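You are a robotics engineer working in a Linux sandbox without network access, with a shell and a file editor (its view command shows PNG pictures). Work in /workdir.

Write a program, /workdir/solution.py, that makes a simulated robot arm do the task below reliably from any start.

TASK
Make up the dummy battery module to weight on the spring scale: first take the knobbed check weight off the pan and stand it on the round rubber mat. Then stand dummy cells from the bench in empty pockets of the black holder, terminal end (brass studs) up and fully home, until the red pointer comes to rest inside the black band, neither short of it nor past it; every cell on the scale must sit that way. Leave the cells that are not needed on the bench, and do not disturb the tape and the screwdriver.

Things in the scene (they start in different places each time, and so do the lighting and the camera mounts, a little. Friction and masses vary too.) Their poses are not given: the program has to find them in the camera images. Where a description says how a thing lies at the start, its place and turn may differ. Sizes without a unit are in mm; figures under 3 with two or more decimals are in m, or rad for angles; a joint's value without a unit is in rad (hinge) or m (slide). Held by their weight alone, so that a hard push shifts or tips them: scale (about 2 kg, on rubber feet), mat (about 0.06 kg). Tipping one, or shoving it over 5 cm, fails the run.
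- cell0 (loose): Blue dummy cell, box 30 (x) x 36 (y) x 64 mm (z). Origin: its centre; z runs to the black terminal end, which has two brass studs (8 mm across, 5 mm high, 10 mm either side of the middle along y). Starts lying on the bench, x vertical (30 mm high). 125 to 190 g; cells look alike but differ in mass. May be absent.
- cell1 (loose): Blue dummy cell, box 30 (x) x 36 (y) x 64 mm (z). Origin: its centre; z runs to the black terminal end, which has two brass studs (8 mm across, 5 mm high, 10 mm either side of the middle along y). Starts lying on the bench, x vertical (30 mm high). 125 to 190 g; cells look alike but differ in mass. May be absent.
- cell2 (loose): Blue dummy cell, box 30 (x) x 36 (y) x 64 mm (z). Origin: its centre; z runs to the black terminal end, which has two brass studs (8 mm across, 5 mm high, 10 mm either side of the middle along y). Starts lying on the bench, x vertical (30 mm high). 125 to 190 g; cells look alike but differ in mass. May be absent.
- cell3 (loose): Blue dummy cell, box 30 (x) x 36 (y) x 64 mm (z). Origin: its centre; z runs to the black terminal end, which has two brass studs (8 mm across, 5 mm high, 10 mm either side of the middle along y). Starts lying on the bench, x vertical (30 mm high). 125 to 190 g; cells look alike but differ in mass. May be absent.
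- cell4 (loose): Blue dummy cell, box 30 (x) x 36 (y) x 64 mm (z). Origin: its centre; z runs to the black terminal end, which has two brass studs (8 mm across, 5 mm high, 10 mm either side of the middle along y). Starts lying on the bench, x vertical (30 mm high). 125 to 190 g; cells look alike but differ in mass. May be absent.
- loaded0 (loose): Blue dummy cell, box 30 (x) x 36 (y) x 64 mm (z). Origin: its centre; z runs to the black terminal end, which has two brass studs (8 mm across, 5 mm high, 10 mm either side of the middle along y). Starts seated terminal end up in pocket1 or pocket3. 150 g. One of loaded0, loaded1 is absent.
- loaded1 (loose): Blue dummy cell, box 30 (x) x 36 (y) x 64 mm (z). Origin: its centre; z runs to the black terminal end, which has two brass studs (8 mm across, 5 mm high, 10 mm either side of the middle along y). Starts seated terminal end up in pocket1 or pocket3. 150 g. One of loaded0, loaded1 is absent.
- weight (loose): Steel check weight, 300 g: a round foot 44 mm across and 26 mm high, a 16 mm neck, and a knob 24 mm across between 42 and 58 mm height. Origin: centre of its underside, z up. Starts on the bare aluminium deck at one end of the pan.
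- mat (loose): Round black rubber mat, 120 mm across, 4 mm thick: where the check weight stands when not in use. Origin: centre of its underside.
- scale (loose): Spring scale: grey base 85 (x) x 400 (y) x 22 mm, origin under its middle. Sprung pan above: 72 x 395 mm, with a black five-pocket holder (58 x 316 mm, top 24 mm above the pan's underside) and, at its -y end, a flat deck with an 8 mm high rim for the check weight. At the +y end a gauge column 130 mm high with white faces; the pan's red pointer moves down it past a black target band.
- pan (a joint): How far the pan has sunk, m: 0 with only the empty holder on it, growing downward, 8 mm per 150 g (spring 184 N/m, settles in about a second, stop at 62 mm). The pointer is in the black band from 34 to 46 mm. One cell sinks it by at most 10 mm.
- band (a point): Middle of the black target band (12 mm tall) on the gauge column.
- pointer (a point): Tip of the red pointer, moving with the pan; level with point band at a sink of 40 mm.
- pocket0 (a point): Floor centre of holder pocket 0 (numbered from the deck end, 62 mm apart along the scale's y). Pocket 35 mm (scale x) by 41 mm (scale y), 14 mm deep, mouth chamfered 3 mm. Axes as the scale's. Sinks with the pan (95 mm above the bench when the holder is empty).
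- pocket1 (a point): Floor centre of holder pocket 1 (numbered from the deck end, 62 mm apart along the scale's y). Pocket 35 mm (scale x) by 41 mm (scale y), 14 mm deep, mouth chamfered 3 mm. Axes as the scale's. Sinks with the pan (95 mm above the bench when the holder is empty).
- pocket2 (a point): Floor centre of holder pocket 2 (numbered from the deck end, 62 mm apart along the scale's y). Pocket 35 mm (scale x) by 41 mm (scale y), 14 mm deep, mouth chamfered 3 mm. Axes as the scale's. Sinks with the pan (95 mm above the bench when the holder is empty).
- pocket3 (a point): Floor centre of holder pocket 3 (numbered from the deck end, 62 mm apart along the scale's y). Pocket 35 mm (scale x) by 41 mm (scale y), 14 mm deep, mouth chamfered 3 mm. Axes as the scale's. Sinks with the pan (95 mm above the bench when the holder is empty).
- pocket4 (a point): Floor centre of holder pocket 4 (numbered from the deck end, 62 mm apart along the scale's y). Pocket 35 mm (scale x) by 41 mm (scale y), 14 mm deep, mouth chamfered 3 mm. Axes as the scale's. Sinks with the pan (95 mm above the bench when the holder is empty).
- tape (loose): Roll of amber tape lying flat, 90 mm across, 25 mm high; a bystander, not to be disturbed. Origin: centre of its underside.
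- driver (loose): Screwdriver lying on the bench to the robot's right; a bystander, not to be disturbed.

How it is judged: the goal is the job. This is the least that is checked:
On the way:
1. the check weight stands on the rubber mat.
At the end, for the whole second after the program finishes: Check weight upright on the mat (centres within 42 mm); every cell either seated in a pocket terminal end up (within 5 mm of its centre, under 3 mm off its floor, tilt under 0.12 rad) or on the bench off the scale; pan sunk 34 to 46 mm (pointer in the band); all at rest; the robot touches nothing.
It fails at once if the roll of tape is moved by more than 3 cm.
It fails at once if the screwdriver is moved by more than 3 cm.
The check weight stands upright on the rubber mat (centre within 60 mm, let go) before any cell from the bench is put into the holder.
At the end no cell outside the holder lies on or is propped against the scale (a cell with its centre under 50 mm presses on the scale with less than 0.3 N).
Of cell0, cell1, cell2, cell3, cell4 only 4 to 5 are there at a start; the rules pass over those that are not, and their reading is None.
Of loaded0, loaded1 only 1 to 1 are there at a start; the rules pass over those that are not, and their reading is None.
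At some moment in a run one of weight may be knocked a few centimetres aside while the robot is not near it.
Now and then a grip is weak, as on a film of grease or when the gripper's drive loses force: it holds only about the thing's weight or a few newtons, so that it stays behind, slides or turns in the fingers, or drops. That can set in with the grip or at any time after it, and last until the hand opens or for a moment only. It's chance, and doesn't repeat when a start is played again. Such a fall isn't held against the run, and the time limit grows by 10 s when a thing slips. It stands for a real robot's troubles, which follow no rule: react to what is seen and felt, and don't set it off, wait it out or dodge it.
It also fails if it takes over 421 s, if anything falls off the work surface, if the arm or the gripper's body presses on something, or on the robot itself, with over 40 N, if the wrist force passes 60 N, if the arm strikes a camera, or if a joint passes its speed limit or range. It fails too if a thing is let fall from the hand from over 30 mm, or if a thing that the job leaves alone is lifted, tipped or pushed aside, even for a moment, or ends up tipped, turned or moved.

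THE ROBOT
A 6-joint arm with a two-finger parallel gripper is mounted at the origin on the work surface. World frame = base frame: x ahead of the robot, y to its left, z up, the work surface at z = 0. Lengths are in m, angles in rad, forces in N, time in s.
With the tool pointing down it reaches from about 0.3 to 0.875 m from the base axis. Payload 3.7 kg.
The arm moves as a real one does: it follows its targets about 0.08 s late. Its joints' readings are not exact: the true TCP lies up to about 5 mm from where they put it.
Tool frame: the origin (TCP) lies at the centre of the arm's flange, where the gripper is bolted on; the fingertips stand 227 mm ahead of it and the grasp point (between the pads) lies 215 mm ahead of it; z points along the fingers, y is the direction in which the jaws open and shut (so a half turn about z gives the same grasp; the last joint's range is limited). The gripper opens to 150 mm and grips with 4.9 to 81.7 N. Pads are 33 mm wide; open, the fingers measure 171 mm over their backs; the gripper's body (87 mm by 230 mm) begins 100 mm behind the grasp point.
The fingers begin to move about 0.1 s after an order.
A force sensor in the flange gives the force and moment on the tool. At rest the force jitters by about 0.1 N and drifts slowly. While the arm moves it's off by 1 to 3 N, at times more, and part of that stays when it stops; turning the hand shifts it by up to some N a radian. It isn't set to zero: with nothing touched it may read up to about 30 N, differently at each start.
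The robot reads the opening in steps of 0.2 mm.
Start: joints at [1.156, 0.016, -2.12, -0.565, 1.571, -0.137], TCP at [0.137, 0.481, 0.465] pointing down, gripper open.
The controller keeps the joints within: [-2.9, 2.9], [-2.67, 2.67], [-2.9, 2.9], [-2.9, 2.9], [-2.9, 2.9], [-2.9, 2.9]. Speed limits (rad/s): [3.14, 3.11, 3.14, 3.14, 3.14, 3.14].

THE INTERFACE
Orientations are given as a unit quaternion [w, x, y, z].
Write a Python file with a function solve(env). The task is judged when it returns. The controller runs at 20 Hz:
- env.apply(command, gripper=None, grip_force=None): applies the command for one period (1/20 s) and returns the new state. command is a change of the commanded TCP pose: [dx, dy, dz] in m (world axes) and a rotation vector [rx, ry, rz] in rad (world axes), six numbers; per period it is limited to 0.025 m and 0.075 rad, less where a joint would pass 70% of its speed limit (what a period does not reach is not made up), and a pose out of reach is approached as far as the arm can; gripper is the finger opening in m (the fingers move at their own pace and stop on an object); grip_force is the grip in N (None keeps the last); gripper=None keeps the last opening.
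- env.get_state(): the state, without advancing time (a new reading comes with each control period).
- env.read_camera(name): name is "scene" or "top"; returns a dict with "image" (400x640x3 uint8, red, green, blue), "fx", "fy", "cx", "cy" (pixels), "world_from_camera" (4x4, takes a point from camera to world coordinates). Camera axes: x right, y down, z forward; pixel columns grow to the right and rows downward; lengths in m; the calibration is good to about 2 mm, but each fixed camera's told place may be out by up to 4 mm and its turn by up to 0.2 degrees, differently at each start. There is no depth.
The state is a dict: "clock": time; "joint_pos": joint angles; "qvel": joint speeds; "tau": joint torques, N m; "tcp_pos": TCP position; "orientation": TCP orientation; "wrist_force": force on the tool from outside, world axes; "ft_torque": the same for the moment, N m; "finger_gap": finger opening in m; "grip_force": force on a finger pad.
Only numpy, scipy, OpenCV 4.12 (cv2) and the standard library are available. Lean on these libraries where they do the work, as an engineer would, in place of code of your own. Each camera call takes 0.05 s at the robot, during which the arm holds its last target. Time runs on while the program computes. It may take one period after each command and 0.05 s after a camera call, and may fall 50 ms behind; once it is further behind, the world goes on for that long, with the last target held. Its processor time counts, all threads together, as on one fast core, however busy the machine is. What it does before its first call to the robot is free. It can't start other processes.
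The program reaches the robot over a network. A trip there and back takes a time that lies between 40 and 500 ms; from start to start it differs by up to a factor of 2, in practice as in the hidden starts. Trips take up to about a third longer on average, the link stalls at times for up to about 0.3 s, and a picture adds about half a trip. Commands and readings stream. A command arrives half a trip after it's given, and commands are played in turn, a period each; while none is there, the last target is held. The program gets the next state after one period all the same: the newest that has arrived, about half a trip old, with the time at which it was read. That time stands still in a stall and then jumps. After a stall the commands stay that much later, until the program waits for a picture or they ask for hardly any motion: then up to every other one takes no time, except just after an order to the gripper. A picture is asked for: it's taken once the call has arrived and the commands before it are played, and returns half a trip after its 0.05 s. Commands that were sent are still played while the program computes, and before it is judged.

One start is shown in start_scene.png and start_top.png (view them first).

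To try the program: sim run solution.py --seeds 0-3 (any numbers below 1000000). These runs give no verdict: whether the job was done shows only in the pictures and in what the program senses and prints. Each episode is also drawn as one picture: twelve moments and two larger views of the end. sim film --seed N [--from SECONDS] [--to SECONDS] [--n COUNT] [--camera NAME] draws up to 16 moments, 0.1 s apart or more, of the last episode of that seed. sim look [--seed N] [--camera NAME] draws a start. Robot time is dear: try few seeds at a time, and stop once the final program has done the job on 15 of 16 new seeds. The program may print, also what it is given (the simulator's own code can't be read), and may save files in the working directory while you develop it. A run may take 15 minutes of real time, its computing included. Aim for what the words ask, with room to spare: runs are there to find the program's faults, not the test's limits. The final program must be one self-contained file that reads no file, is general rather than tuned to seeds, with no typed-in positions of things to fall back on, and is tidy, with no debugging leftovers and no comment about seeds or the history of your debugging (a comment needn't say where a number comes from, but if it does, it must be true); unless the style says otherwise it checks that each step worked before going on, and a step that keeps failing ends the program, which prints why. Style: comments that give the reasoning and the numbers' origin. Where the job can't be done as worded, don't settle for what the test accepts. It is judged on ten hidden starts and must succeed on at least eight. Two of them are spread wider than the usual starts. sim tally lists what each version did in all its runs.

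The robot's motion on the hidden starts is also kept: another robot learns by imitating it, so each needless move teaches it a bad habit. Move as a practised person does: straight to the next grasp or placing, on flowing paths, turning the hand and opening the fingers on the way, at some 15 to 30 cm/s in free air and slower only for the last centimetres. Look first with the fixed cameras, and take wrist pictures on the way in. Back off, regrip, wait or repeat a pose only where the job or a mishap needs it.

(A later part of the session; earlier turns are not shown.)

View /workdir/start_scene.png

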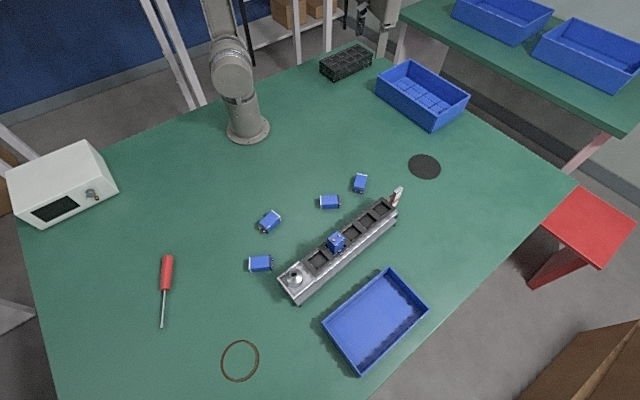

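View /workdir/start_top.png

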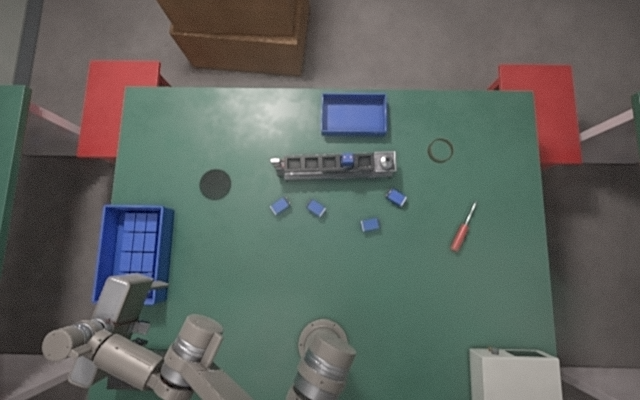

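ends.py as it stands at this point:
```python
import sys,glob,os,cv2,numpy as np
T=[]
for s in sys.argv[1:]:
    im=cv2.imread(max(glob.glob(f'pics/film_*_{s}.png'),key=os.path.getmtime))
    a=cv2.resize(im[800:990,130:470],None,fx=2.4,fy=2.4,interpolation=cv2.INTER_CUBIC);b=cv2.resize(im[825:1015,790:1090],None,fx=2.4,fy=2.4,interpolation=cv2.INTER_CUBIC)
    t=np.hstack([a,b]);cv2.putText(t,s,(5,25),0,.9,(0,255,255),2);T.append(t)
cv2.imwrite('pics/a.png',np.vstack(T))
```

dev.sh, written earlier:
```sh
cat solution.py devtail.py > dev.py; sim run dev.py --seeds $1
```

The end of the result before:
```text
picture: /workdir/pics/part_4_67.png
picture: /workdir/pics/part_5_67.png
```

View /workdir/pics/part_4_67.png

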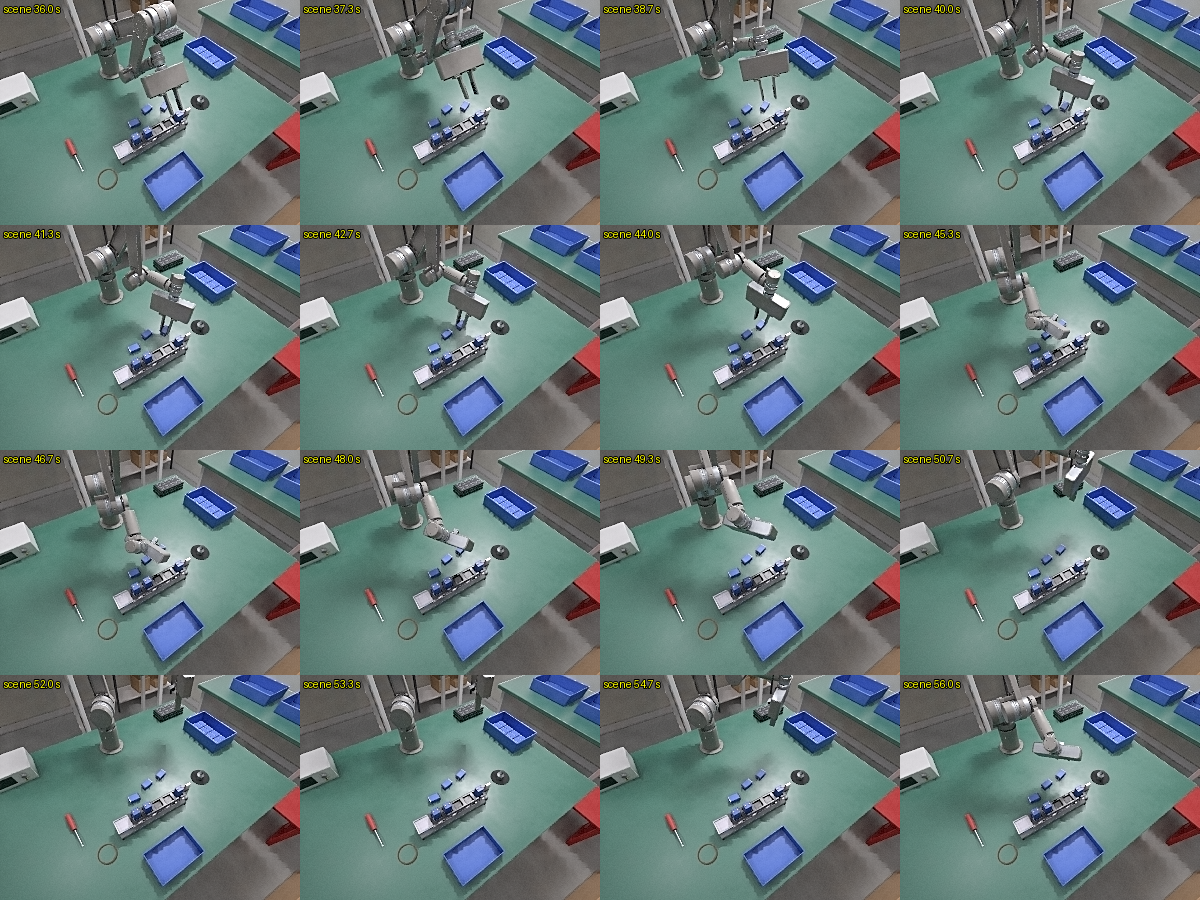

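```bash
cd /workdir && sh dev.sh 67 | grep -v "^     "; cat fl.py; python3 fl.py 31 0 0
```

```text
seed 67: ran (75.14 s, 2.23 s of it while the program computed)
  peaks (forces smoothed over 0.04 s; joint_speed as a share of its limit): {'wrist_N': 7.54, 'joint_speed': 0.48}
  printed:
    Pocket 0 filled; the pan has sunk 14.2 mm.
    Pocket 4 filled; the pan has sunk 21.5 mm.
    Moving a cell to a clearer place on the bench.
    Pocket 3 filled; the pan has sunk 28.8 mm.
    Moving a cell to a clearer place on the bench.
    Pocket 2 filled; the pan has sunk 35.7 mm.
    Done: the check weight is on the mat, and 5 cells sink the pan 35.7 mm (band: 34 to 46 mm).
    runs/r031_33287.pkl
seed 67 drawn, picture: /workdir/pics/film_122_67.png
1 run
from rp import *
L=load(sys.argv[1]);A=[e for e in L if e[0]=='apply'];t0,t1=map(float,sys.argv[2:4]) if len(sys.argv)>2 else (0,0)
F=np.array([e[3]['wrist_force'] for e in A]);T=np.array([e[3]['clock'] for e in A])
d=np.linalg.norm(F-ndimage.median_filter(F,(41,1)),axis=1);print('peaks',[(round(T[i],1),round(d[i],1)) for i in range(1,len(d)-1) if d[i]>4.5 and d[i]>=d[i-1] and d[i]>=d[i+1]])
for e in A:
    s=e[3]
    if t0<=s['clock']<=t1: print(round(s['clock'],2),(e[1][:3]*1e3).round(1),e[2],(arm_points(s['joint_pos'])[2][:3,3]*1e3).round(1),s['wrist_force'].round(1),round(s['finger_gap']*1e3,1),round(s['grip_force'],1))
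peaks [(np.float64(13.7), np.float64(4.6)), (np.float64(40.8), np.float64(7.7)), (np.float64(41.0), np.float64(7.4)), (np.float64(41.1), np.float64(7.2)), (np.float64(41.2), np.float64(7.2)), (np.float64(46.4), np.float64(8.0)), (np.float64(46.6), np.float64(8.1)), (np.float64(58.5), np.float64(6.6)), (np.float64(65.4), np.float64(8.2)), (np.float64(65.6), np.float64(8.2)), (np.float64(65.7), np.float64(8.1))]
0.0 [0. 0. 0.] {} [136.9 480.3 249.8] [ 0.6  2.1 -3.9] 149.9 0.0
0.0 [0. 0. 0.] {} [136.9 480.3 249.8] [ 0.6  2.1 -3.9] 149.9 0.0
```

View /workdir/pics/part_5_67.png

```bash
cd /workdir && python3 fl.py 31 45.2 47.0; for n in 24 26 29 30; do python3 fl.py $n -2 -1; done
```

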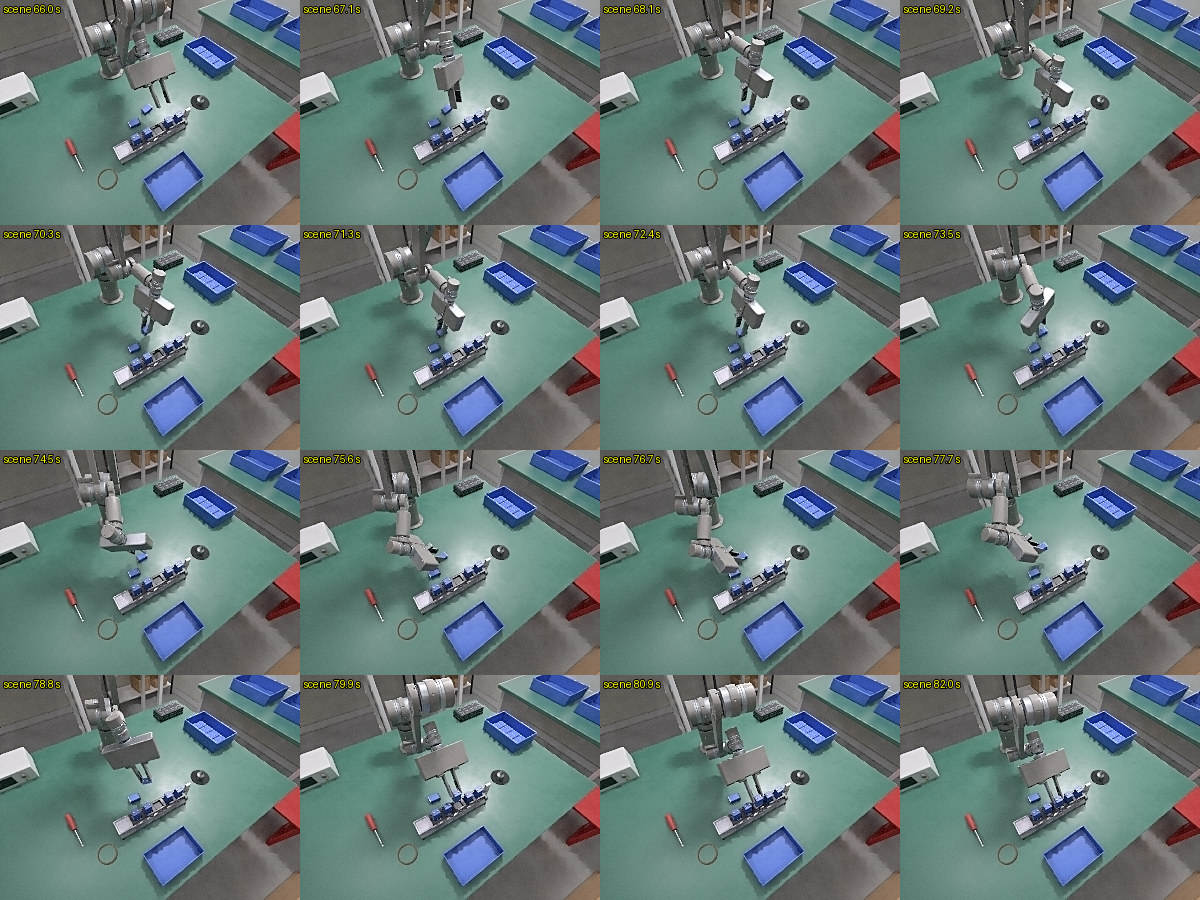

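```text
peaks [(np.float64(13.7), np.float64(4.6)), (np.float64(40.8), np.float64(7.7)), (np.float64(41.0), np.float64(7.4)), (np.float64(41.1), np.float64(7.2)), (np.float64(41.2), np.float64(7.2)), (np.float64(46.4), np.float64(8.0)), (np.float64(46.6), np.float64(8.1)), (np.float64(58.5), np.float64(6.6)), (np.float64(65.4), np.float64(8.2)), (np.float64(65.6), np.float64(8.2)), (np.float64(65.7), np.float64(8.1))]
45.3 [-0.   0.  -0.9] {} [424.6 117.8  66.9] [ 2.3 -0.5 -5. ] 60.0 0.0
45.36 [-0.   0.  -0.5] {} [424.1 118.1  58.1] [ 2.1  0.1 -4.8] 60.0 0.0
45.41 [-0.   0.  -0.2] {} [423.7 118.3  51.2] [ 2.7  0.4 -5.1] 60.0 0.0
45.43 [-0.  0. -0.] {} [423.5 118.3  48.1] [ 2.8  0.7 -5.4] 60.0 0.0
45.48 [0. 0. 0.] {'gripper': 0.0, 'grip_force': 22.0} [423.2 118.4  42.9] [ 3.1 -0.1 -5.1] 60.0 0.0
45.53 [0. 0. 0.] {} [423.1 118.4  38.7] [ 2.6 -0.4 -5.3] 60.0 0.0
45.6 [0. 0. 0.] {} [423.4 118.4  34.7] [ 2.6 -0.1 -5.3] 60.0 0.0
45.65 [0. 0. 0.] {} [423.7 118.4  32.4] [ 2.4  0.3 -5.2] 60.0 0.0
45.67 [0. 0. 0.] {} [423.8 118.4  31.5] [ 3.1  0.2 -5.2] 60.0 0.0
45.73 [0. 0. 0.] {} [424.  118.3  29.9] [ 2.9  0.  -4.6] 60.0 0.0
45.8 [0. 0. 0.] {} [424.1 118.3  28.3] [ 3.2  0.1 -4.7] 60.0 0.0
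45.85 [0. 0. 0.] {} [424.1 118.4  27.7] [ 3.  -0.3 -4.9] 60.0 0.0
45.91 [0. 0. 0.] {} [424.1 118.4  27.4] [ 2.9 -0.4 -4.8] 60.0 0.0
45.96 [0. 0. 0.] {} [424.2 118.4  27.4] [ 3.  -0.2 -4.8] 58.8 0.0
46.01 [0. 0. 0.] {} [424.3 118.3  27.4] [ 3.2 -0.3 -4.4] 52.9 0.0
46.06 [0. 0. 0.] {} [424.3 118.3  27.4] [ 2.9  0.  -4.4] 45.0 0.0
46.11 [0. 0. 0.] {} [424.4 118.4  27.5] [ 4.2  1.5 -3.7] 36.5 0.2
46.16 [0. 0. 0.] {} [424.4 118.4  27.5] [ 2.6 -1.5 -2.2] 35.9 22.0
46.21 [0. 0. 0.] {} [424.4 118.4  27.4] [ 2.2 -1.9 -0.4] 35.9 22.0
46.25 [0. 0. 0.] {} [424.4 118.4  27.4] [ 1.6 -2.1  0.5] 35.9 22.0
46.3 [ 0.  -0.   0.2] {} [424.4 118.4  27.4] [ 1.2 -2.9  2. ] 35.9 22.0
46.35 [ 0.  -0.   0.7] {} [424.4 118.4  27.4] [ 1.3 -2.9  2.2] 35.9 22.0
46.4 [ 0.  -0.   1.7] {} [424.4 118.4  27.4] [ 1.2 -2.9  2.2] 35.9 22.0
46.45 [ 0.1 -0.   3.2] {} [424.4 118.4  27.4] [ 1.  -3.   2.3] 35.9 22.0
46.5 [ 0.1 -0.   4.8] {} [424.4 118.4  27.4] [ 1.3 -2.7  2.3] 35.9 22.0
46.55 [ 0.1 -0.   6.2] {} [424.4 118.4  27.4] [ 1.3 -2.9  2.2] 35.9 22.0
46.6 [ 0.  -0.   7.3] {} [424.4 118.4  27.4] [ 1.1 -3.   2.3] 35.9 22.0
46.65 [ 0.  -0.   7.8] {} [424.4 118.4  27.4] [ 1.1 -2.8  2.4] 35.9 22.0
46.71 [0. 0. 8.] {} [424.4 118.4  27.4] [ 1.5 -2.5  1.3] 35.9 22.0
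46.76 [0.  0.1 8. ] {} [423.9 118.5  27.6] [ 3.4 -0.2 -6.1] 35.9 22.0
46.77 [0.  0.3 7.9] {} [423.8 118.5  27.7] [ 3.4 -0.4 -6.6] 35.9 22.0
46.82 [0.1 0.6 7.6] {} [422.7 118.8  29. ] [ 3.  -0.3 -7.3] 35.9 22.0
46.87 [0.2 1.  7.3] {} [422. 119.  32.] [ 3.1 -0.5 -8.1] 35.9 22.0
46.97 [0.3 1.4 7. ] {} [422.4 118.9  43.2] [ 2.4 -0.1 -7.4] 35.9 22.0
46.99 [0.2 1.8 6.7] {} [422.5 118.8  46.9] [ 2.7  0.1 -7.9] 35.9 22.0
peaks [(np.float64(7.4), np.float64(5.4)), (np.float64(7.6), np.float64(4.7)), (np.float64(18.0), np.float64(5.2)), (np.float64(18.1), np.float64(6.7)), (np.float64(29.7), np.float64(7.2)), (np.float64(29.9), np.float64(7.2)), (np.float64(29.9), np.float64(7.1)), (np.float64(30.0), np.float64(7.4))]
peaks [(np.float64(18.5), np.float64(5.1)), (np.float64(18.5), np.float64(5.4)), (np.float64(18.9), np.float64(7.0)), (np.float64(18.9), np.float64(7.3)), (np.float64(45.8), np.float64(5.6)), (np.float64(46.0), np.float64(5.7)), (np.float64(58.4), np.float64(6.7)), (np.float64(58.7), np.float64(6.9)), (np.float64(58.9), np.float64(7.1)), (np.float64(72.0), np.float64(6.5)), (np.float64(72.2), np.float64(6.4)), (np.float64(77.8), np.float64(5.7))]
peaks [(np.float64(17.0), np.float64(7.1)), (np.float64(17.1), np.float64(6.8)), (np.float64(17.3), np.float64(6.7)), (np.float64(29.0), np.float64(6.6)), (np.float64(29.2), np.float64(6.9)), (np.float64(29.3), np.float64(6.9)), (np.float64(29.4), np.float64(6.9)), (np.float64(50.8), np.float64(6.2)), (np.float64(51.0), np.float64(6.2)), (np.float64(51.0), np.float64(6.1)), (np.float64(63.5), np.float64(6.6)), (np.float64(63.8), np.float64(6.8)), (np.float64(70.8), np.float64(7.8)), (np.float64(82.5), np.float64(7.0)), (np.float64(82.6), np.float64(7.3))]
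peaks [(np.float64(19.2), np.float64(6.1)), (np.float64(19.6), np.float64(6.8)), (np.float64(32.8), np.float64(5.4)), (np.float64(32.9), np.float64(5.8)), (np.float64(33.0), np.float64(5.9)), (np.float64(61.1), np.float64(5.5)), (np.float64(72.5), np.float64(6.6)), (np.float64(72.7), np.float64(6.7)), (np.float64(72.8), np.float64(6.6)), (np.float64(78.9), np.float64(6.7)), (np.float64(79.0), np.float64(6.7)), (np.float64(91.0), np.float64(6.5)), (np.float64(91.2), np.float64(6.5)), (np.float64(91.4), np.float64(6.4)), (np.float64(91.5), np.float64(6.6)), (np.float64(91.6), np.float64(6.6)), (np.float64(98.8), np.float64(6.1)), (np.float64(99.0), np.float64(6.0)), (np.float64(99.1), np.float64(5.9)), (np.float64(104.8), np.float64(5.0))]
```

```bash
cd /workdir && cat > press_tail.py <<'E'

# Test only: set the weight and one cell down 6 mm too low.
_low=Job.lowering
Job.lowering=staticmethod(lambda start,put,*a,**k:_low(start,shifted(put,-0.0075*UP),*a,**k))
def _run(s):
    s.move_weight();s.move_one_of(s.scene.loose,True);s.robot.wait(10)
Job.run=_run
E
cat solution.py devtail.py press_tail.py > press.py; sim run press.py --seeds 66-67 | grep -v "^     "; python3 fl.py 32 -2 -1; python3 fl.py 33 -2 -1
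```

```text
seed 66: ran (25.3 s, 0.74 s of it while the program computed)
  peaks (forces smoothed over 0.04 s; joint_speed as a share of its limit): {'wrist_N': 34.23, 'joint_speed': 0.48}
  printed:
    Moving a cell to a clearer place on the bench.
    Done: the check weight is on the mat, and 1 cells sink the pan 7.5 mm (band: 34 to 46 mm).
    runs/r033_32468.pkl
seed 67: ran (20.29 s, 0.67 s of it while the program computed)
  peaks (forces smoothed over 0.04 s; joint_speed as a share of its limit): {'wrist_N': 42.49, 'joint_speed': 0.47}
  printed:
    Moving a cell to a clearer place on the bench.
    Done: the check weight is on the mat, and 1 cells sink the pan 7.5 mm (band: 34 to 46 mm).
    runs/r032_33287.pkl
seed 66 drawn, picture: /workdir/pics/film_124_66.png
seed 67 drawn, picture: /workdir/pics/film_124_67.png
2 run
peaks [(np.float64(10.4), np.float64(32.2)), (np.float64(10.5), np.float64(32.3)), (np.float64(15.3), np.float64(8.0)), (np.float64(15.4), np.float64(6.6)), (np.float64(15.6), np.float64(6.7)), (np.float64(17.8), np.float64(41.5)), (np.float64(17.9), np.float64(41.5))]
peaks [(np.float64(11.1), np.float64(31.1)), (np.float64(11.2), np.float64(30.8)), (np.float64(18.8), np.float64(4.6)), (np.float64(19.1), np.float64(4.5)), (np.float64(22.8), np.float64(34.7))]
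```

```bash
cd /workdir && md5sum solution.py; sim run solution.py --seeds 68-71 | grep -v drawn; python3 ends.py 68 69 70 71
```

View /workdir/pics/a.png

```text
921addc22d483f8910c4e99e8e2e012d  solution.py
seed 68: ran (70.37 s, 1.89 s of it while the program computed)
  peaks (forces smoothed over 0.04 s; joint_speed as a share of its limit): {'wrist_N': 34.31, 'joint_speed': 0.48}
  printed:
    Mishap: the load slipped from the fingers.
    Pocket 2 filled; the pan has sunk 17.0 mm.
    Pocket 0 filled; the pan has sunk 24.7 mm.
    Pocket 4 filled; the pan has sunk 34.7 mm.
    Pocket 3 filled; the pan has sunk 43.1 mm.
    Done: the check weight is on the mat, and 5 cells sink the pan 43.1 mm (band: 34 to 46 mm).
seed 69: ran (82.15 s, 2.12 s of it while the program computed)
  peaks (forces smoothed over 0.04 s; joint_speed as a share of its limit): {'wrist_N': 7.01, 'joint_speed': 0.48}
  printed:
    Pocket 0 filled; the pan has sunk 15.8 mm.
    Moving a cell to a clearer place on the bench.
    Pocket 4 filled; the pan has sunk 23.3 mm.
    Moving a cell to a clearer place on the bench.
    Pocket 3 filled; the pan has sunk 32.3 mm.
    Moving a cell to a clearer place on the bench.
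    Pocket 2 filled; the pan has sunk 39.9 mm.
    Done: the check weight is on the mat, and 5 cells sink the pan 39.9 mm (band: 34 to 46 mm).
seed 70: ran (65.08 s, 1.3 s of it while the program computed)
  peaks (forces smoothed over 0.04 s; joint_speed as a share of its limit): {'wrist_N': 6.48, 'joint_speed': 0.48}
  printed:
    Pocket 2 filled; the pan has sunk 14.8 mm.
    Pocket 0 filled; the pan has sunk 21.8 mm.
    Pocket 4 filled; the pan has sunk 31.8 mm.
    Pocket 1 filled; the pan has sunk 39.9 mm.
    Done: the check weight is on the mat, and 5 cells sink the pan 39.9 mm (band: 34 to 46 mm).
seed 71: ran (70.02 s, 2.61 s of it while the program computed)
  peaks (forces smoothed over 0.04 s; joint_speed as a share of its limit): {'wrist_N': 6.98, 'joint_speed': 0.48}
  printed:
    Pocket 0 filled; the pan has sunk 17.2 mm.
    Pocket 4 filled; the pan has sunk 27.3 mm.
    Moving a cell to a clearer place on the bench.
    Mishap: the load slipped from the fingers.
    Moving a cell to a clearer place on the bench.
    Pocket 1 filled; the pan has sunk 36.2 mm.
    Done: the check weight is on the mat, and 4 cells sink the pan 36.2 mm (band: 34 to 46 mm).
4 run
```

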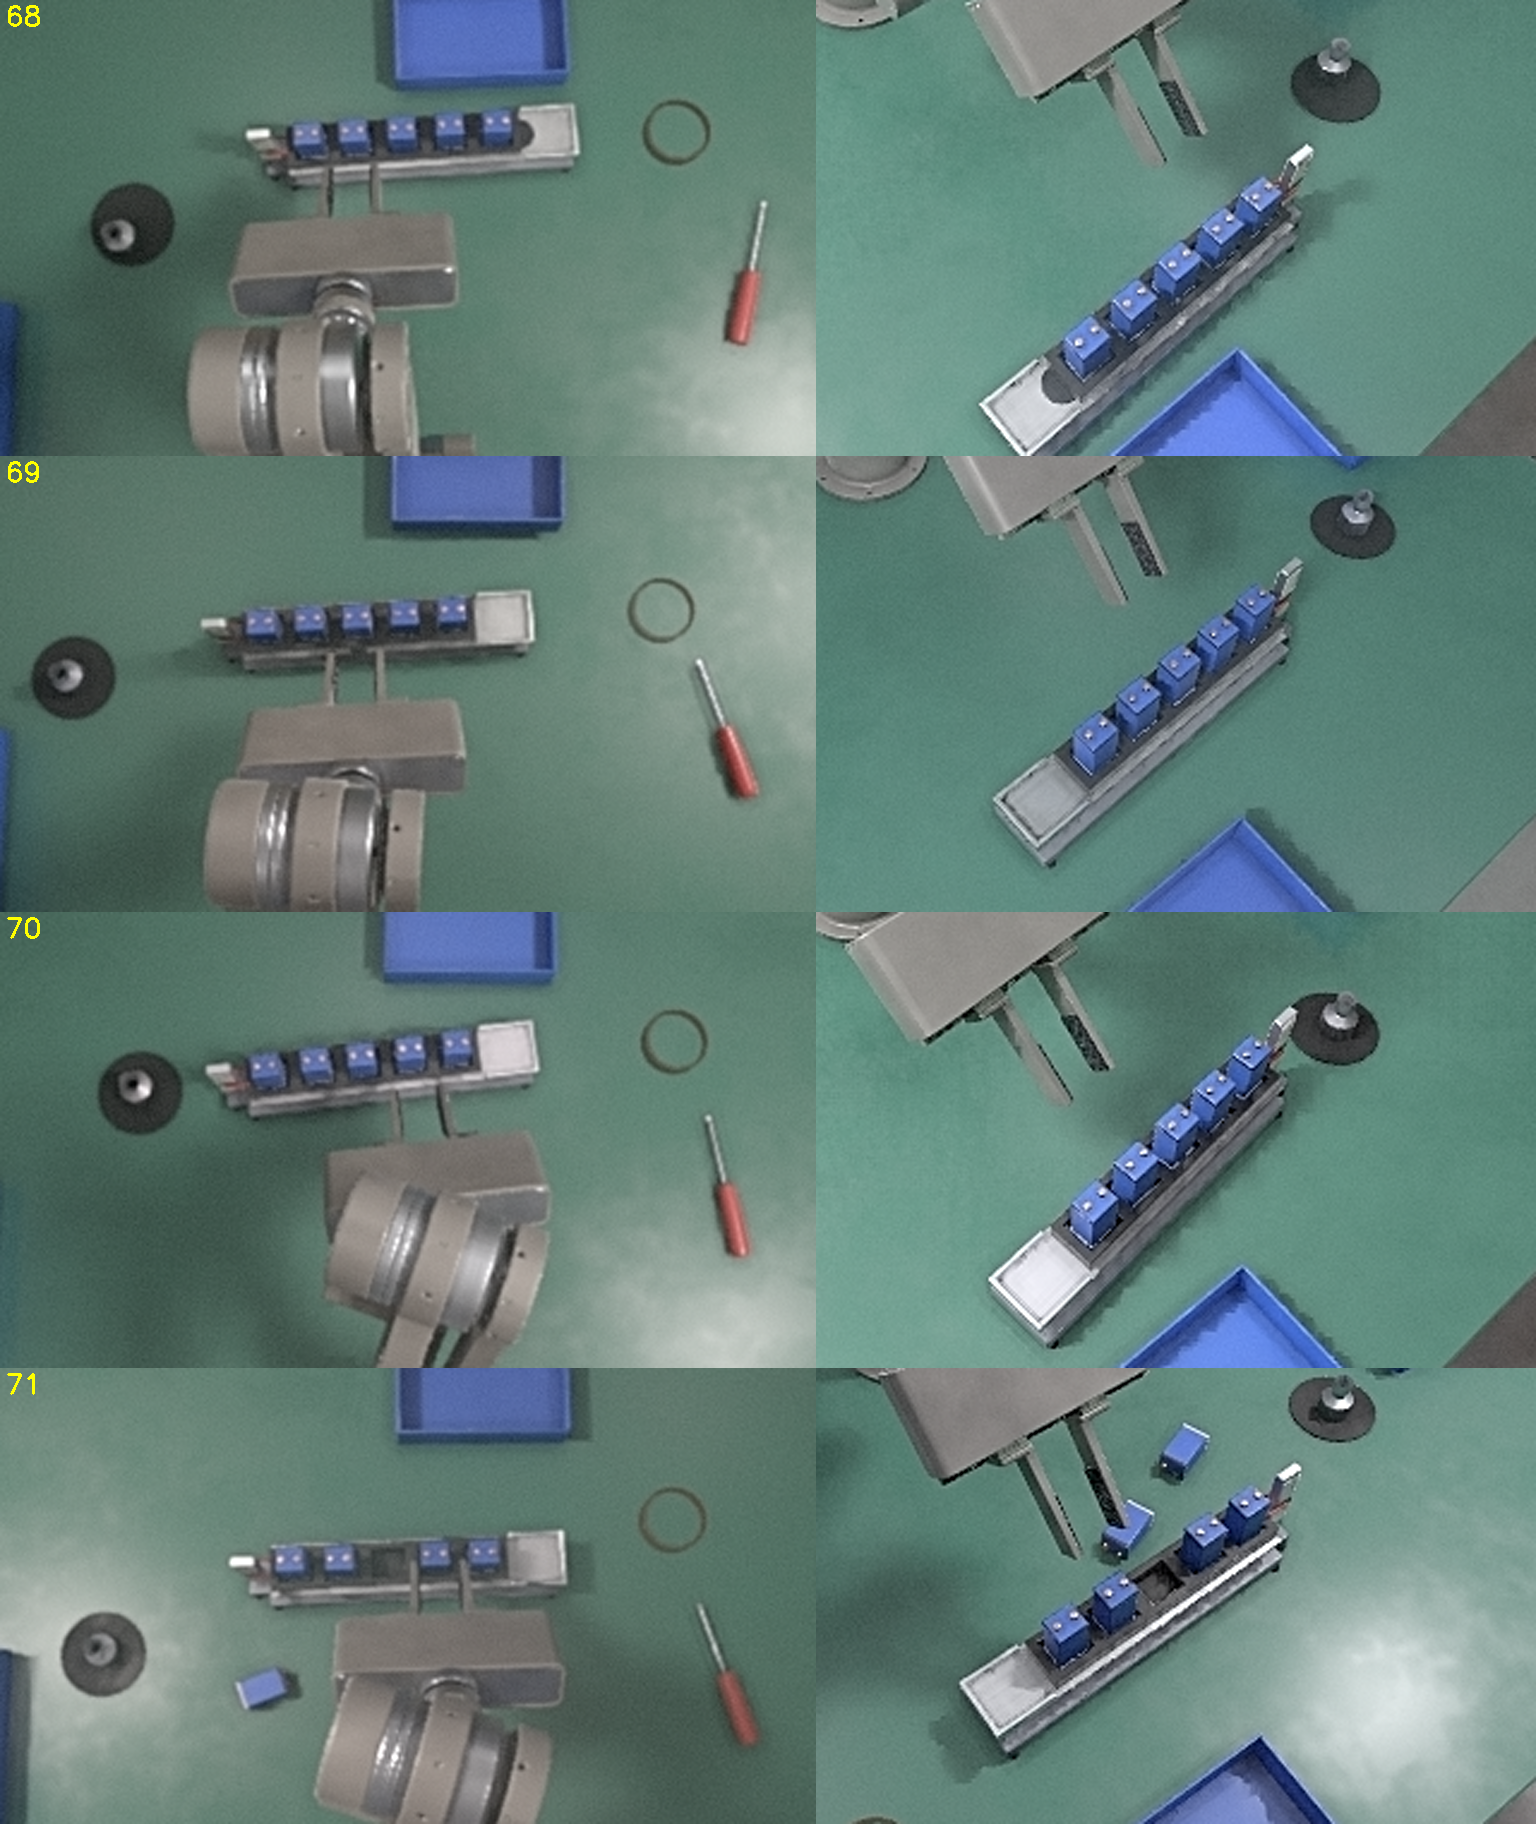

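```bash
cd /workdir && sim film --seed 68 --from 5 --to 27 --n 16
```

View /workdir/pics/part_6_68.png

```text
picture: /workdir/pics/part_6_68.png
```

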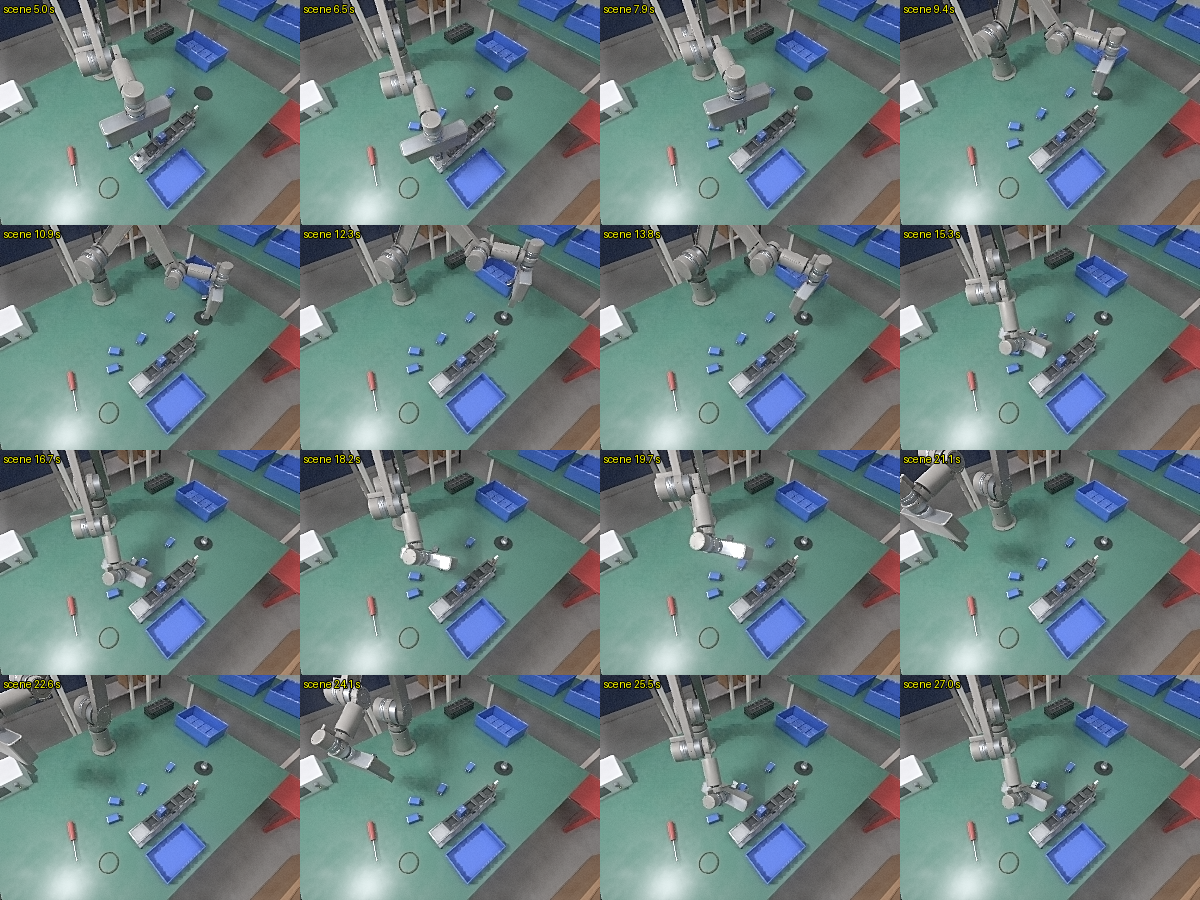

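```bash
cd /workdir && cat > stay_tail.py <<'E'

# Test only: the first cell is left behind, the fingers shutting as they pass its top edge.
_fo=Robot.follow; _left=[1]
def follow(self,path,opening=None,landing=False):
    if self.width and self.width>.03 and _left[0]:
        _left[0]=0;n=[0];ap=self.env.apply;w=self.width
        ap(np.zeros(6),gripper=w+.002);self.wait(4)
        def apply(c,**g):
            n[0]+=1
            if n[0]==5: g=dict(gripper=0.);self.env.apply=ap
            return ap(c,**g)
        self.env.apply=apply
    return _fo(self,path,opening,landing)
Robot.follow=follow
_ns=Job.next_step
Job.next_step=lambda s:False if len(s.scene.seated)>1 else _ns(s)
E
cat solution.py devtail.py stay_tail.py > stay.py; sim run stay.py --seeds 68 | grep -v "^     "; python3 fl.py 34 -2 -1
```

```text
seed 68: ran (36.42 s, 1.04 s of it while the program computed)
  peaks (forces smoothed over 0.04 s; joint_speed as a share of its limit): {'wrist_N': 6.76, 'joint_speed': 0.39}
  printed:
    Mishap: the load slipped from the fingers.
    Pocket 4 filled; the pan has sunk 17.5 mm.
    Done: the check weight is on the mat, and 2 cells sink the pan 17.5 mm (band: 34 to 46 mm).
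    runs/r034_31983.pkl
seed 68 drawn, picture: /workdir/pics/film_129_68.png
1 run
peaks [(np.float64(16.6), np.float64(6.4)), (np.float64(17.2), np.float64(4.6)), (np.float64(27.6), np.float64(7.1))]
```

```bash
cd /workdir && md5sum solution.py; sim run solution.py --seeds 72-75 | grep -v drawn; python3 ends.py 72 73 74 75; sim tally | tail -22
```

View /workdir/pics/a.png

```text
921addc22d483f8910c4e99e8e2e012d  solution.py
seed 72: ran (96.03 s, 3.02 s of it while the program computed)
  peaks (forces smoothed over 0.04 s; joint_speed as a share of its limit): {'wrist_N': 7.76, 'joint_speed': 0.48}
  printed:
    Pocket 0 filled; the pan has sunk 17.3 mm.
    Mishap: the load slipped from the fingers.
    Pocket 4 filled; the pan has sunk 24.2 mm.
    Mishap: the load slipped from the fingers.
    Pocket 1 filled; the pan has sunk 33.8 mm.
    Moving a cell to a clearer place on the bench.
    Pocket 2 filled; the pan has sunk 43.0 mm.
    Done: the check weight is on the mat, and 5 cells sink the pan 43.0 mm (band: 34 to 46 mm).
seed 73: ran (84.12 s, 2.51 s of it while the program computed)
  peaks (forces smoothed over 0.04 s; joint_speed as a share of its limit): {'wrist_N': 7.39, 'joint_speed': 0.48}
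  printed:
    Pocket 4 filled; the pan has sunk 15.9 mm.
    Pocket 0 filled; the pan has sunk 23.5 mm.
    Pocket 3 filled; the pan has sunk 32.6 mm.
    Moving a cell to a clearer place on the bench.
    Pocket 2 filled; the pan has sunk 42.6 mm.
    Done: the check weight is on the mat, and 5 cells sink the pan 42.6 mm (band: 34 to 46 mm).
seed 74: ran (75.41 s, 1.82 s of it while the program computed)
  peaks (forces smoothed over 0.04 s; joint_speed as a share of its limit): {'wrist_N': 7.73, 'joint_speed': 0.48}
  printed:
    Pocket 0 filled; the pan has sunk 17.2 mm.
    Pocket 1 filled; the pan has sunk 25.5 mm.
    Moving a cell to a clearer place on the bench.
    Pocket 2 filled; the pan has sunk 35.2 mm.
    Pocket 4 filled; the pan has sunk 44.5 mm.
    Done: the check weight is on the mat, and 5 cells sink the pan 44.5 mm (band: 34 to 46 mm).
seed 75: ran (66.68 s, 1.77 s of it while the program computed)
  peaks (forces smoothed over 0.04 s; joint_speed as a share of its limit): {'wrist_N': 7.68, 'joint_speed': 0.48}
  printed:
    Pocket 0 filled; the pan has sunk 18.4 mm.
    Moving a cell to a clearer place on the bench.
    Pocket 2 filled; the pan has sunk 27.5 mm.
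    Moving a cell to a clearer place on the bench.
    Mishap: the load slipped from the fingers.
    Moving a cell to a clearer place on the bench.
    Pocket 4 filled; the pan has sunk 35.7 mm.
    Done: the check weight is on the mat, and 4 cells sink the pan 35.7 mm (band: 34 to 46 mm).
4 run
versions 1-13: 36 runs
version 14, topple.py: 2 runs, on seeds 25-26; peak wrist force 5 N, highest fall 2 mm, largest shift of a thing to be left alone 0 mm
version 15, grab2.py: 60 runs, on seeds 100-159; peak wrist force 0 N, highest fall 0 mm, largest shift of a thing to be left alone 0 mm
version 16, over.py: 1 runs, on seeds 22; peak wrist force 7 N, highest fall 0 mm, largest shift of a thing to be left alone 0 mm
version 17, late.py: 3 runs, on seeds 27-29; peak wrist force 8 N, highest fall 50 mm, largest shift of a thing to be left alone 0 mm
version 18, over.py: 1 runs, on seeds 22; peak wrist force 8 N, highest fall 2 mm, largest shift of a thing to be left alone 0 mm
version 19, solution.py: 4 runs, on seeds 40-43; peak wrist force 8 N, highest fall 0 mm, largest shift of a thing to be left alone 0 mm
version 20, dev.py: 2 runs, on seeds 40,43; peak wrist force 7 N, highest fall 0 mm, largest shift of a thing to be left alone 0 mm
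version 21, solution.py: 4 runs, on seeds 50-53; peak wrist force 28 N, highest fall 0 mm, largest shift of a thing to be left alone 0 mm
version 22, solution.py as it stands: 16 runs, on seeds 60-75; peak wrist force 41 N, highest fall 0 mm, largest shift of a thing to be left alone 0 mm
version 23, dev.py: 1 runs, on seeds 67; peak wrist force 8 N, highest fall 0 mm, largest shift of a thing to be left alone 0 mm
version 24, press.py: 2 runs, on seeds 66-67; peak wrist force 42 N, highest fall 0 mm, largest shift of a thing to be left alone 0 mm
version 25, stay.py: 1 runs, on seeds 68; peak wrist force 7 N, highest fall 4 mm, largest shift of a thing to be left alone 0 mm
```

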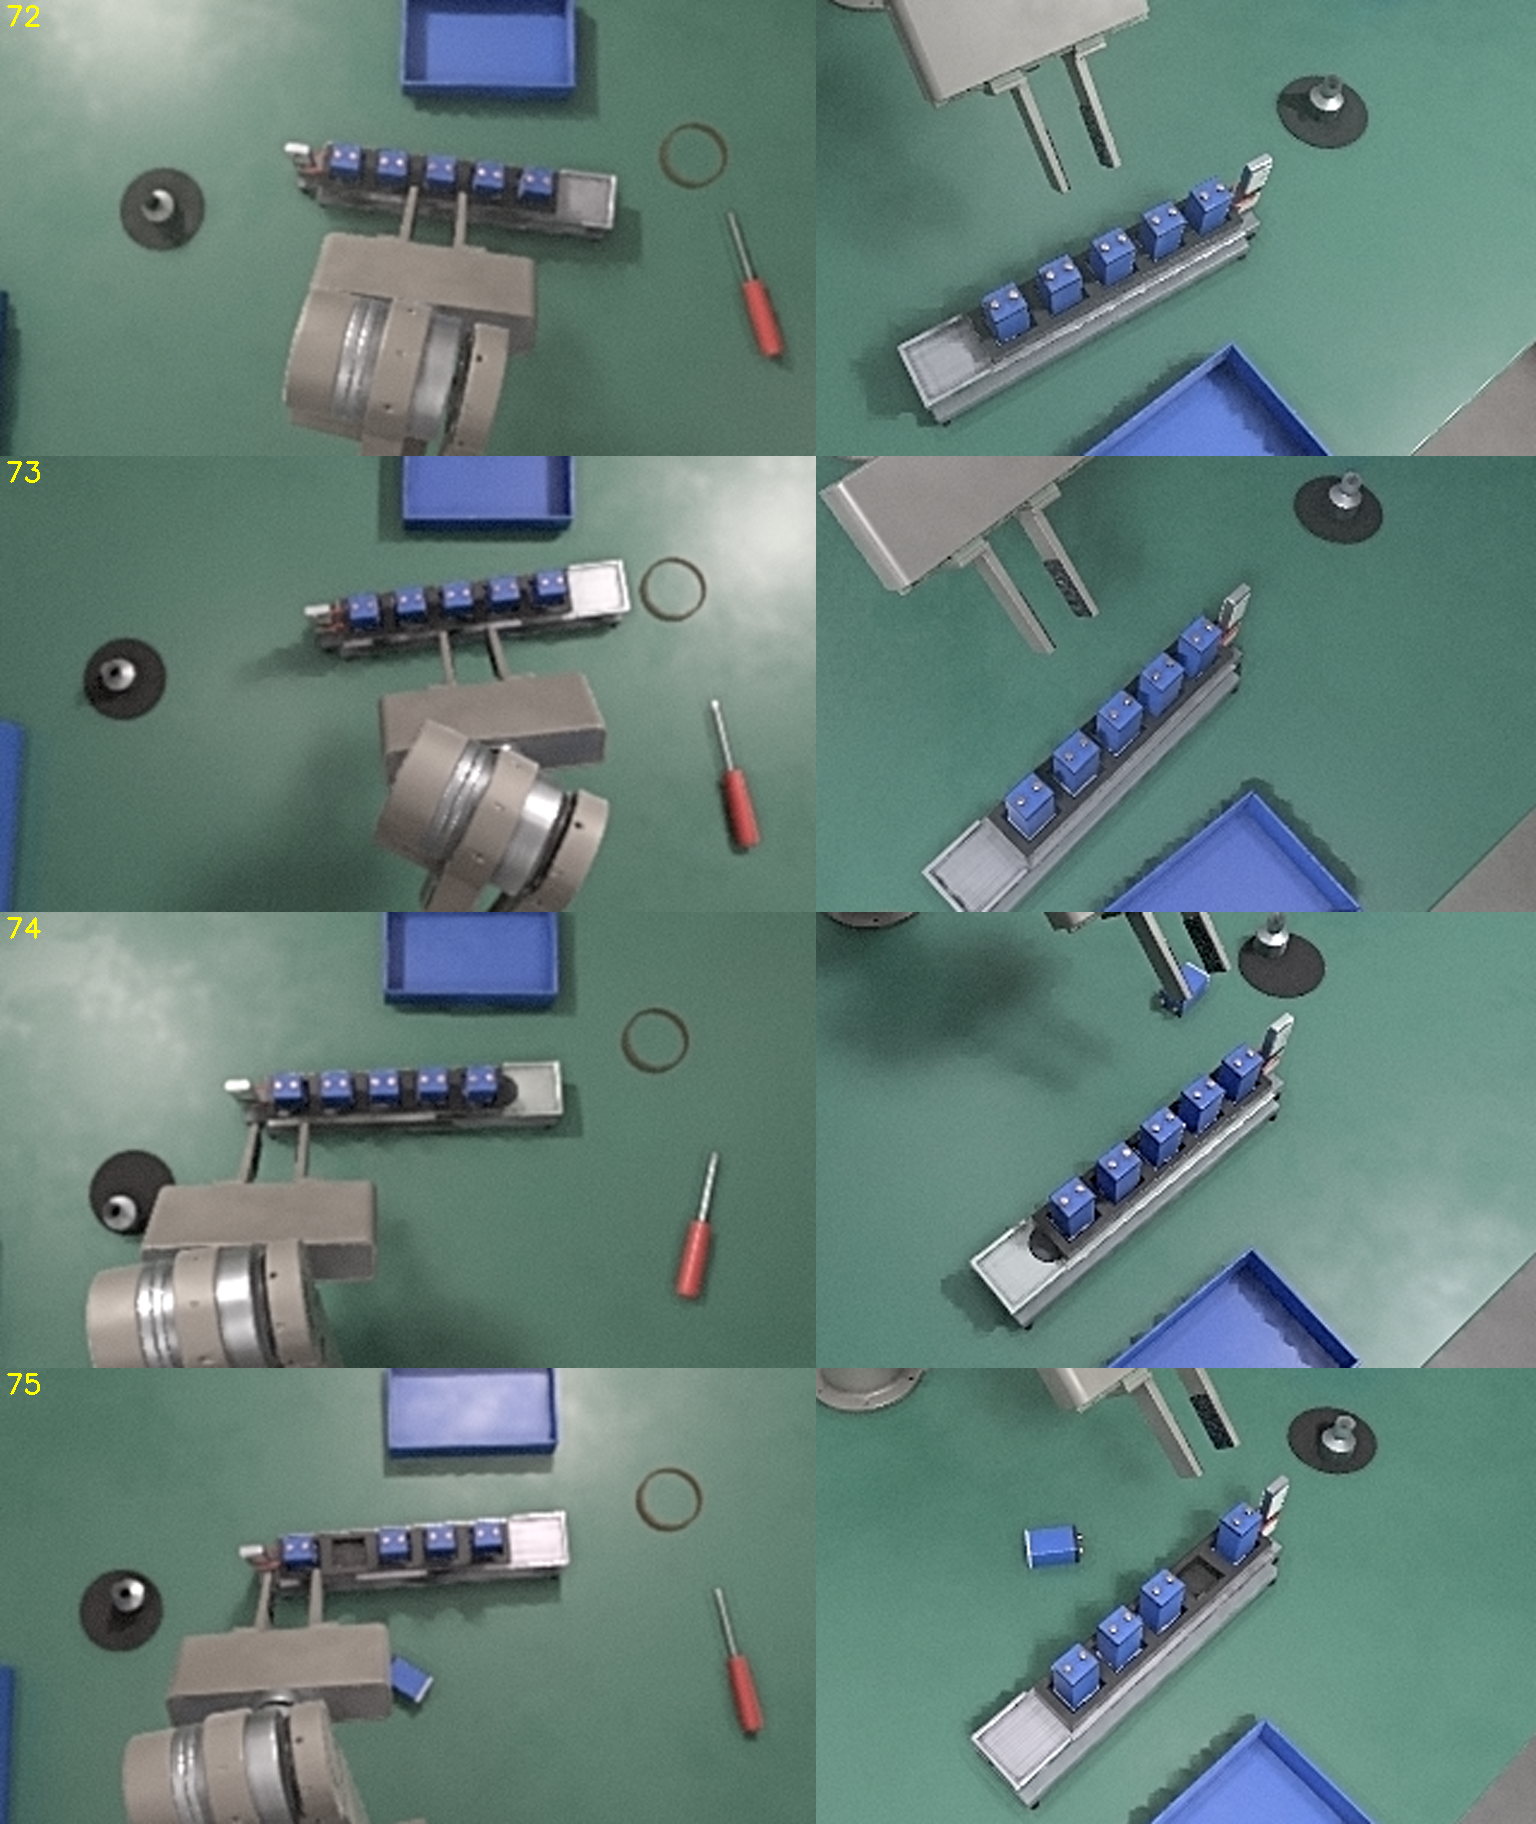

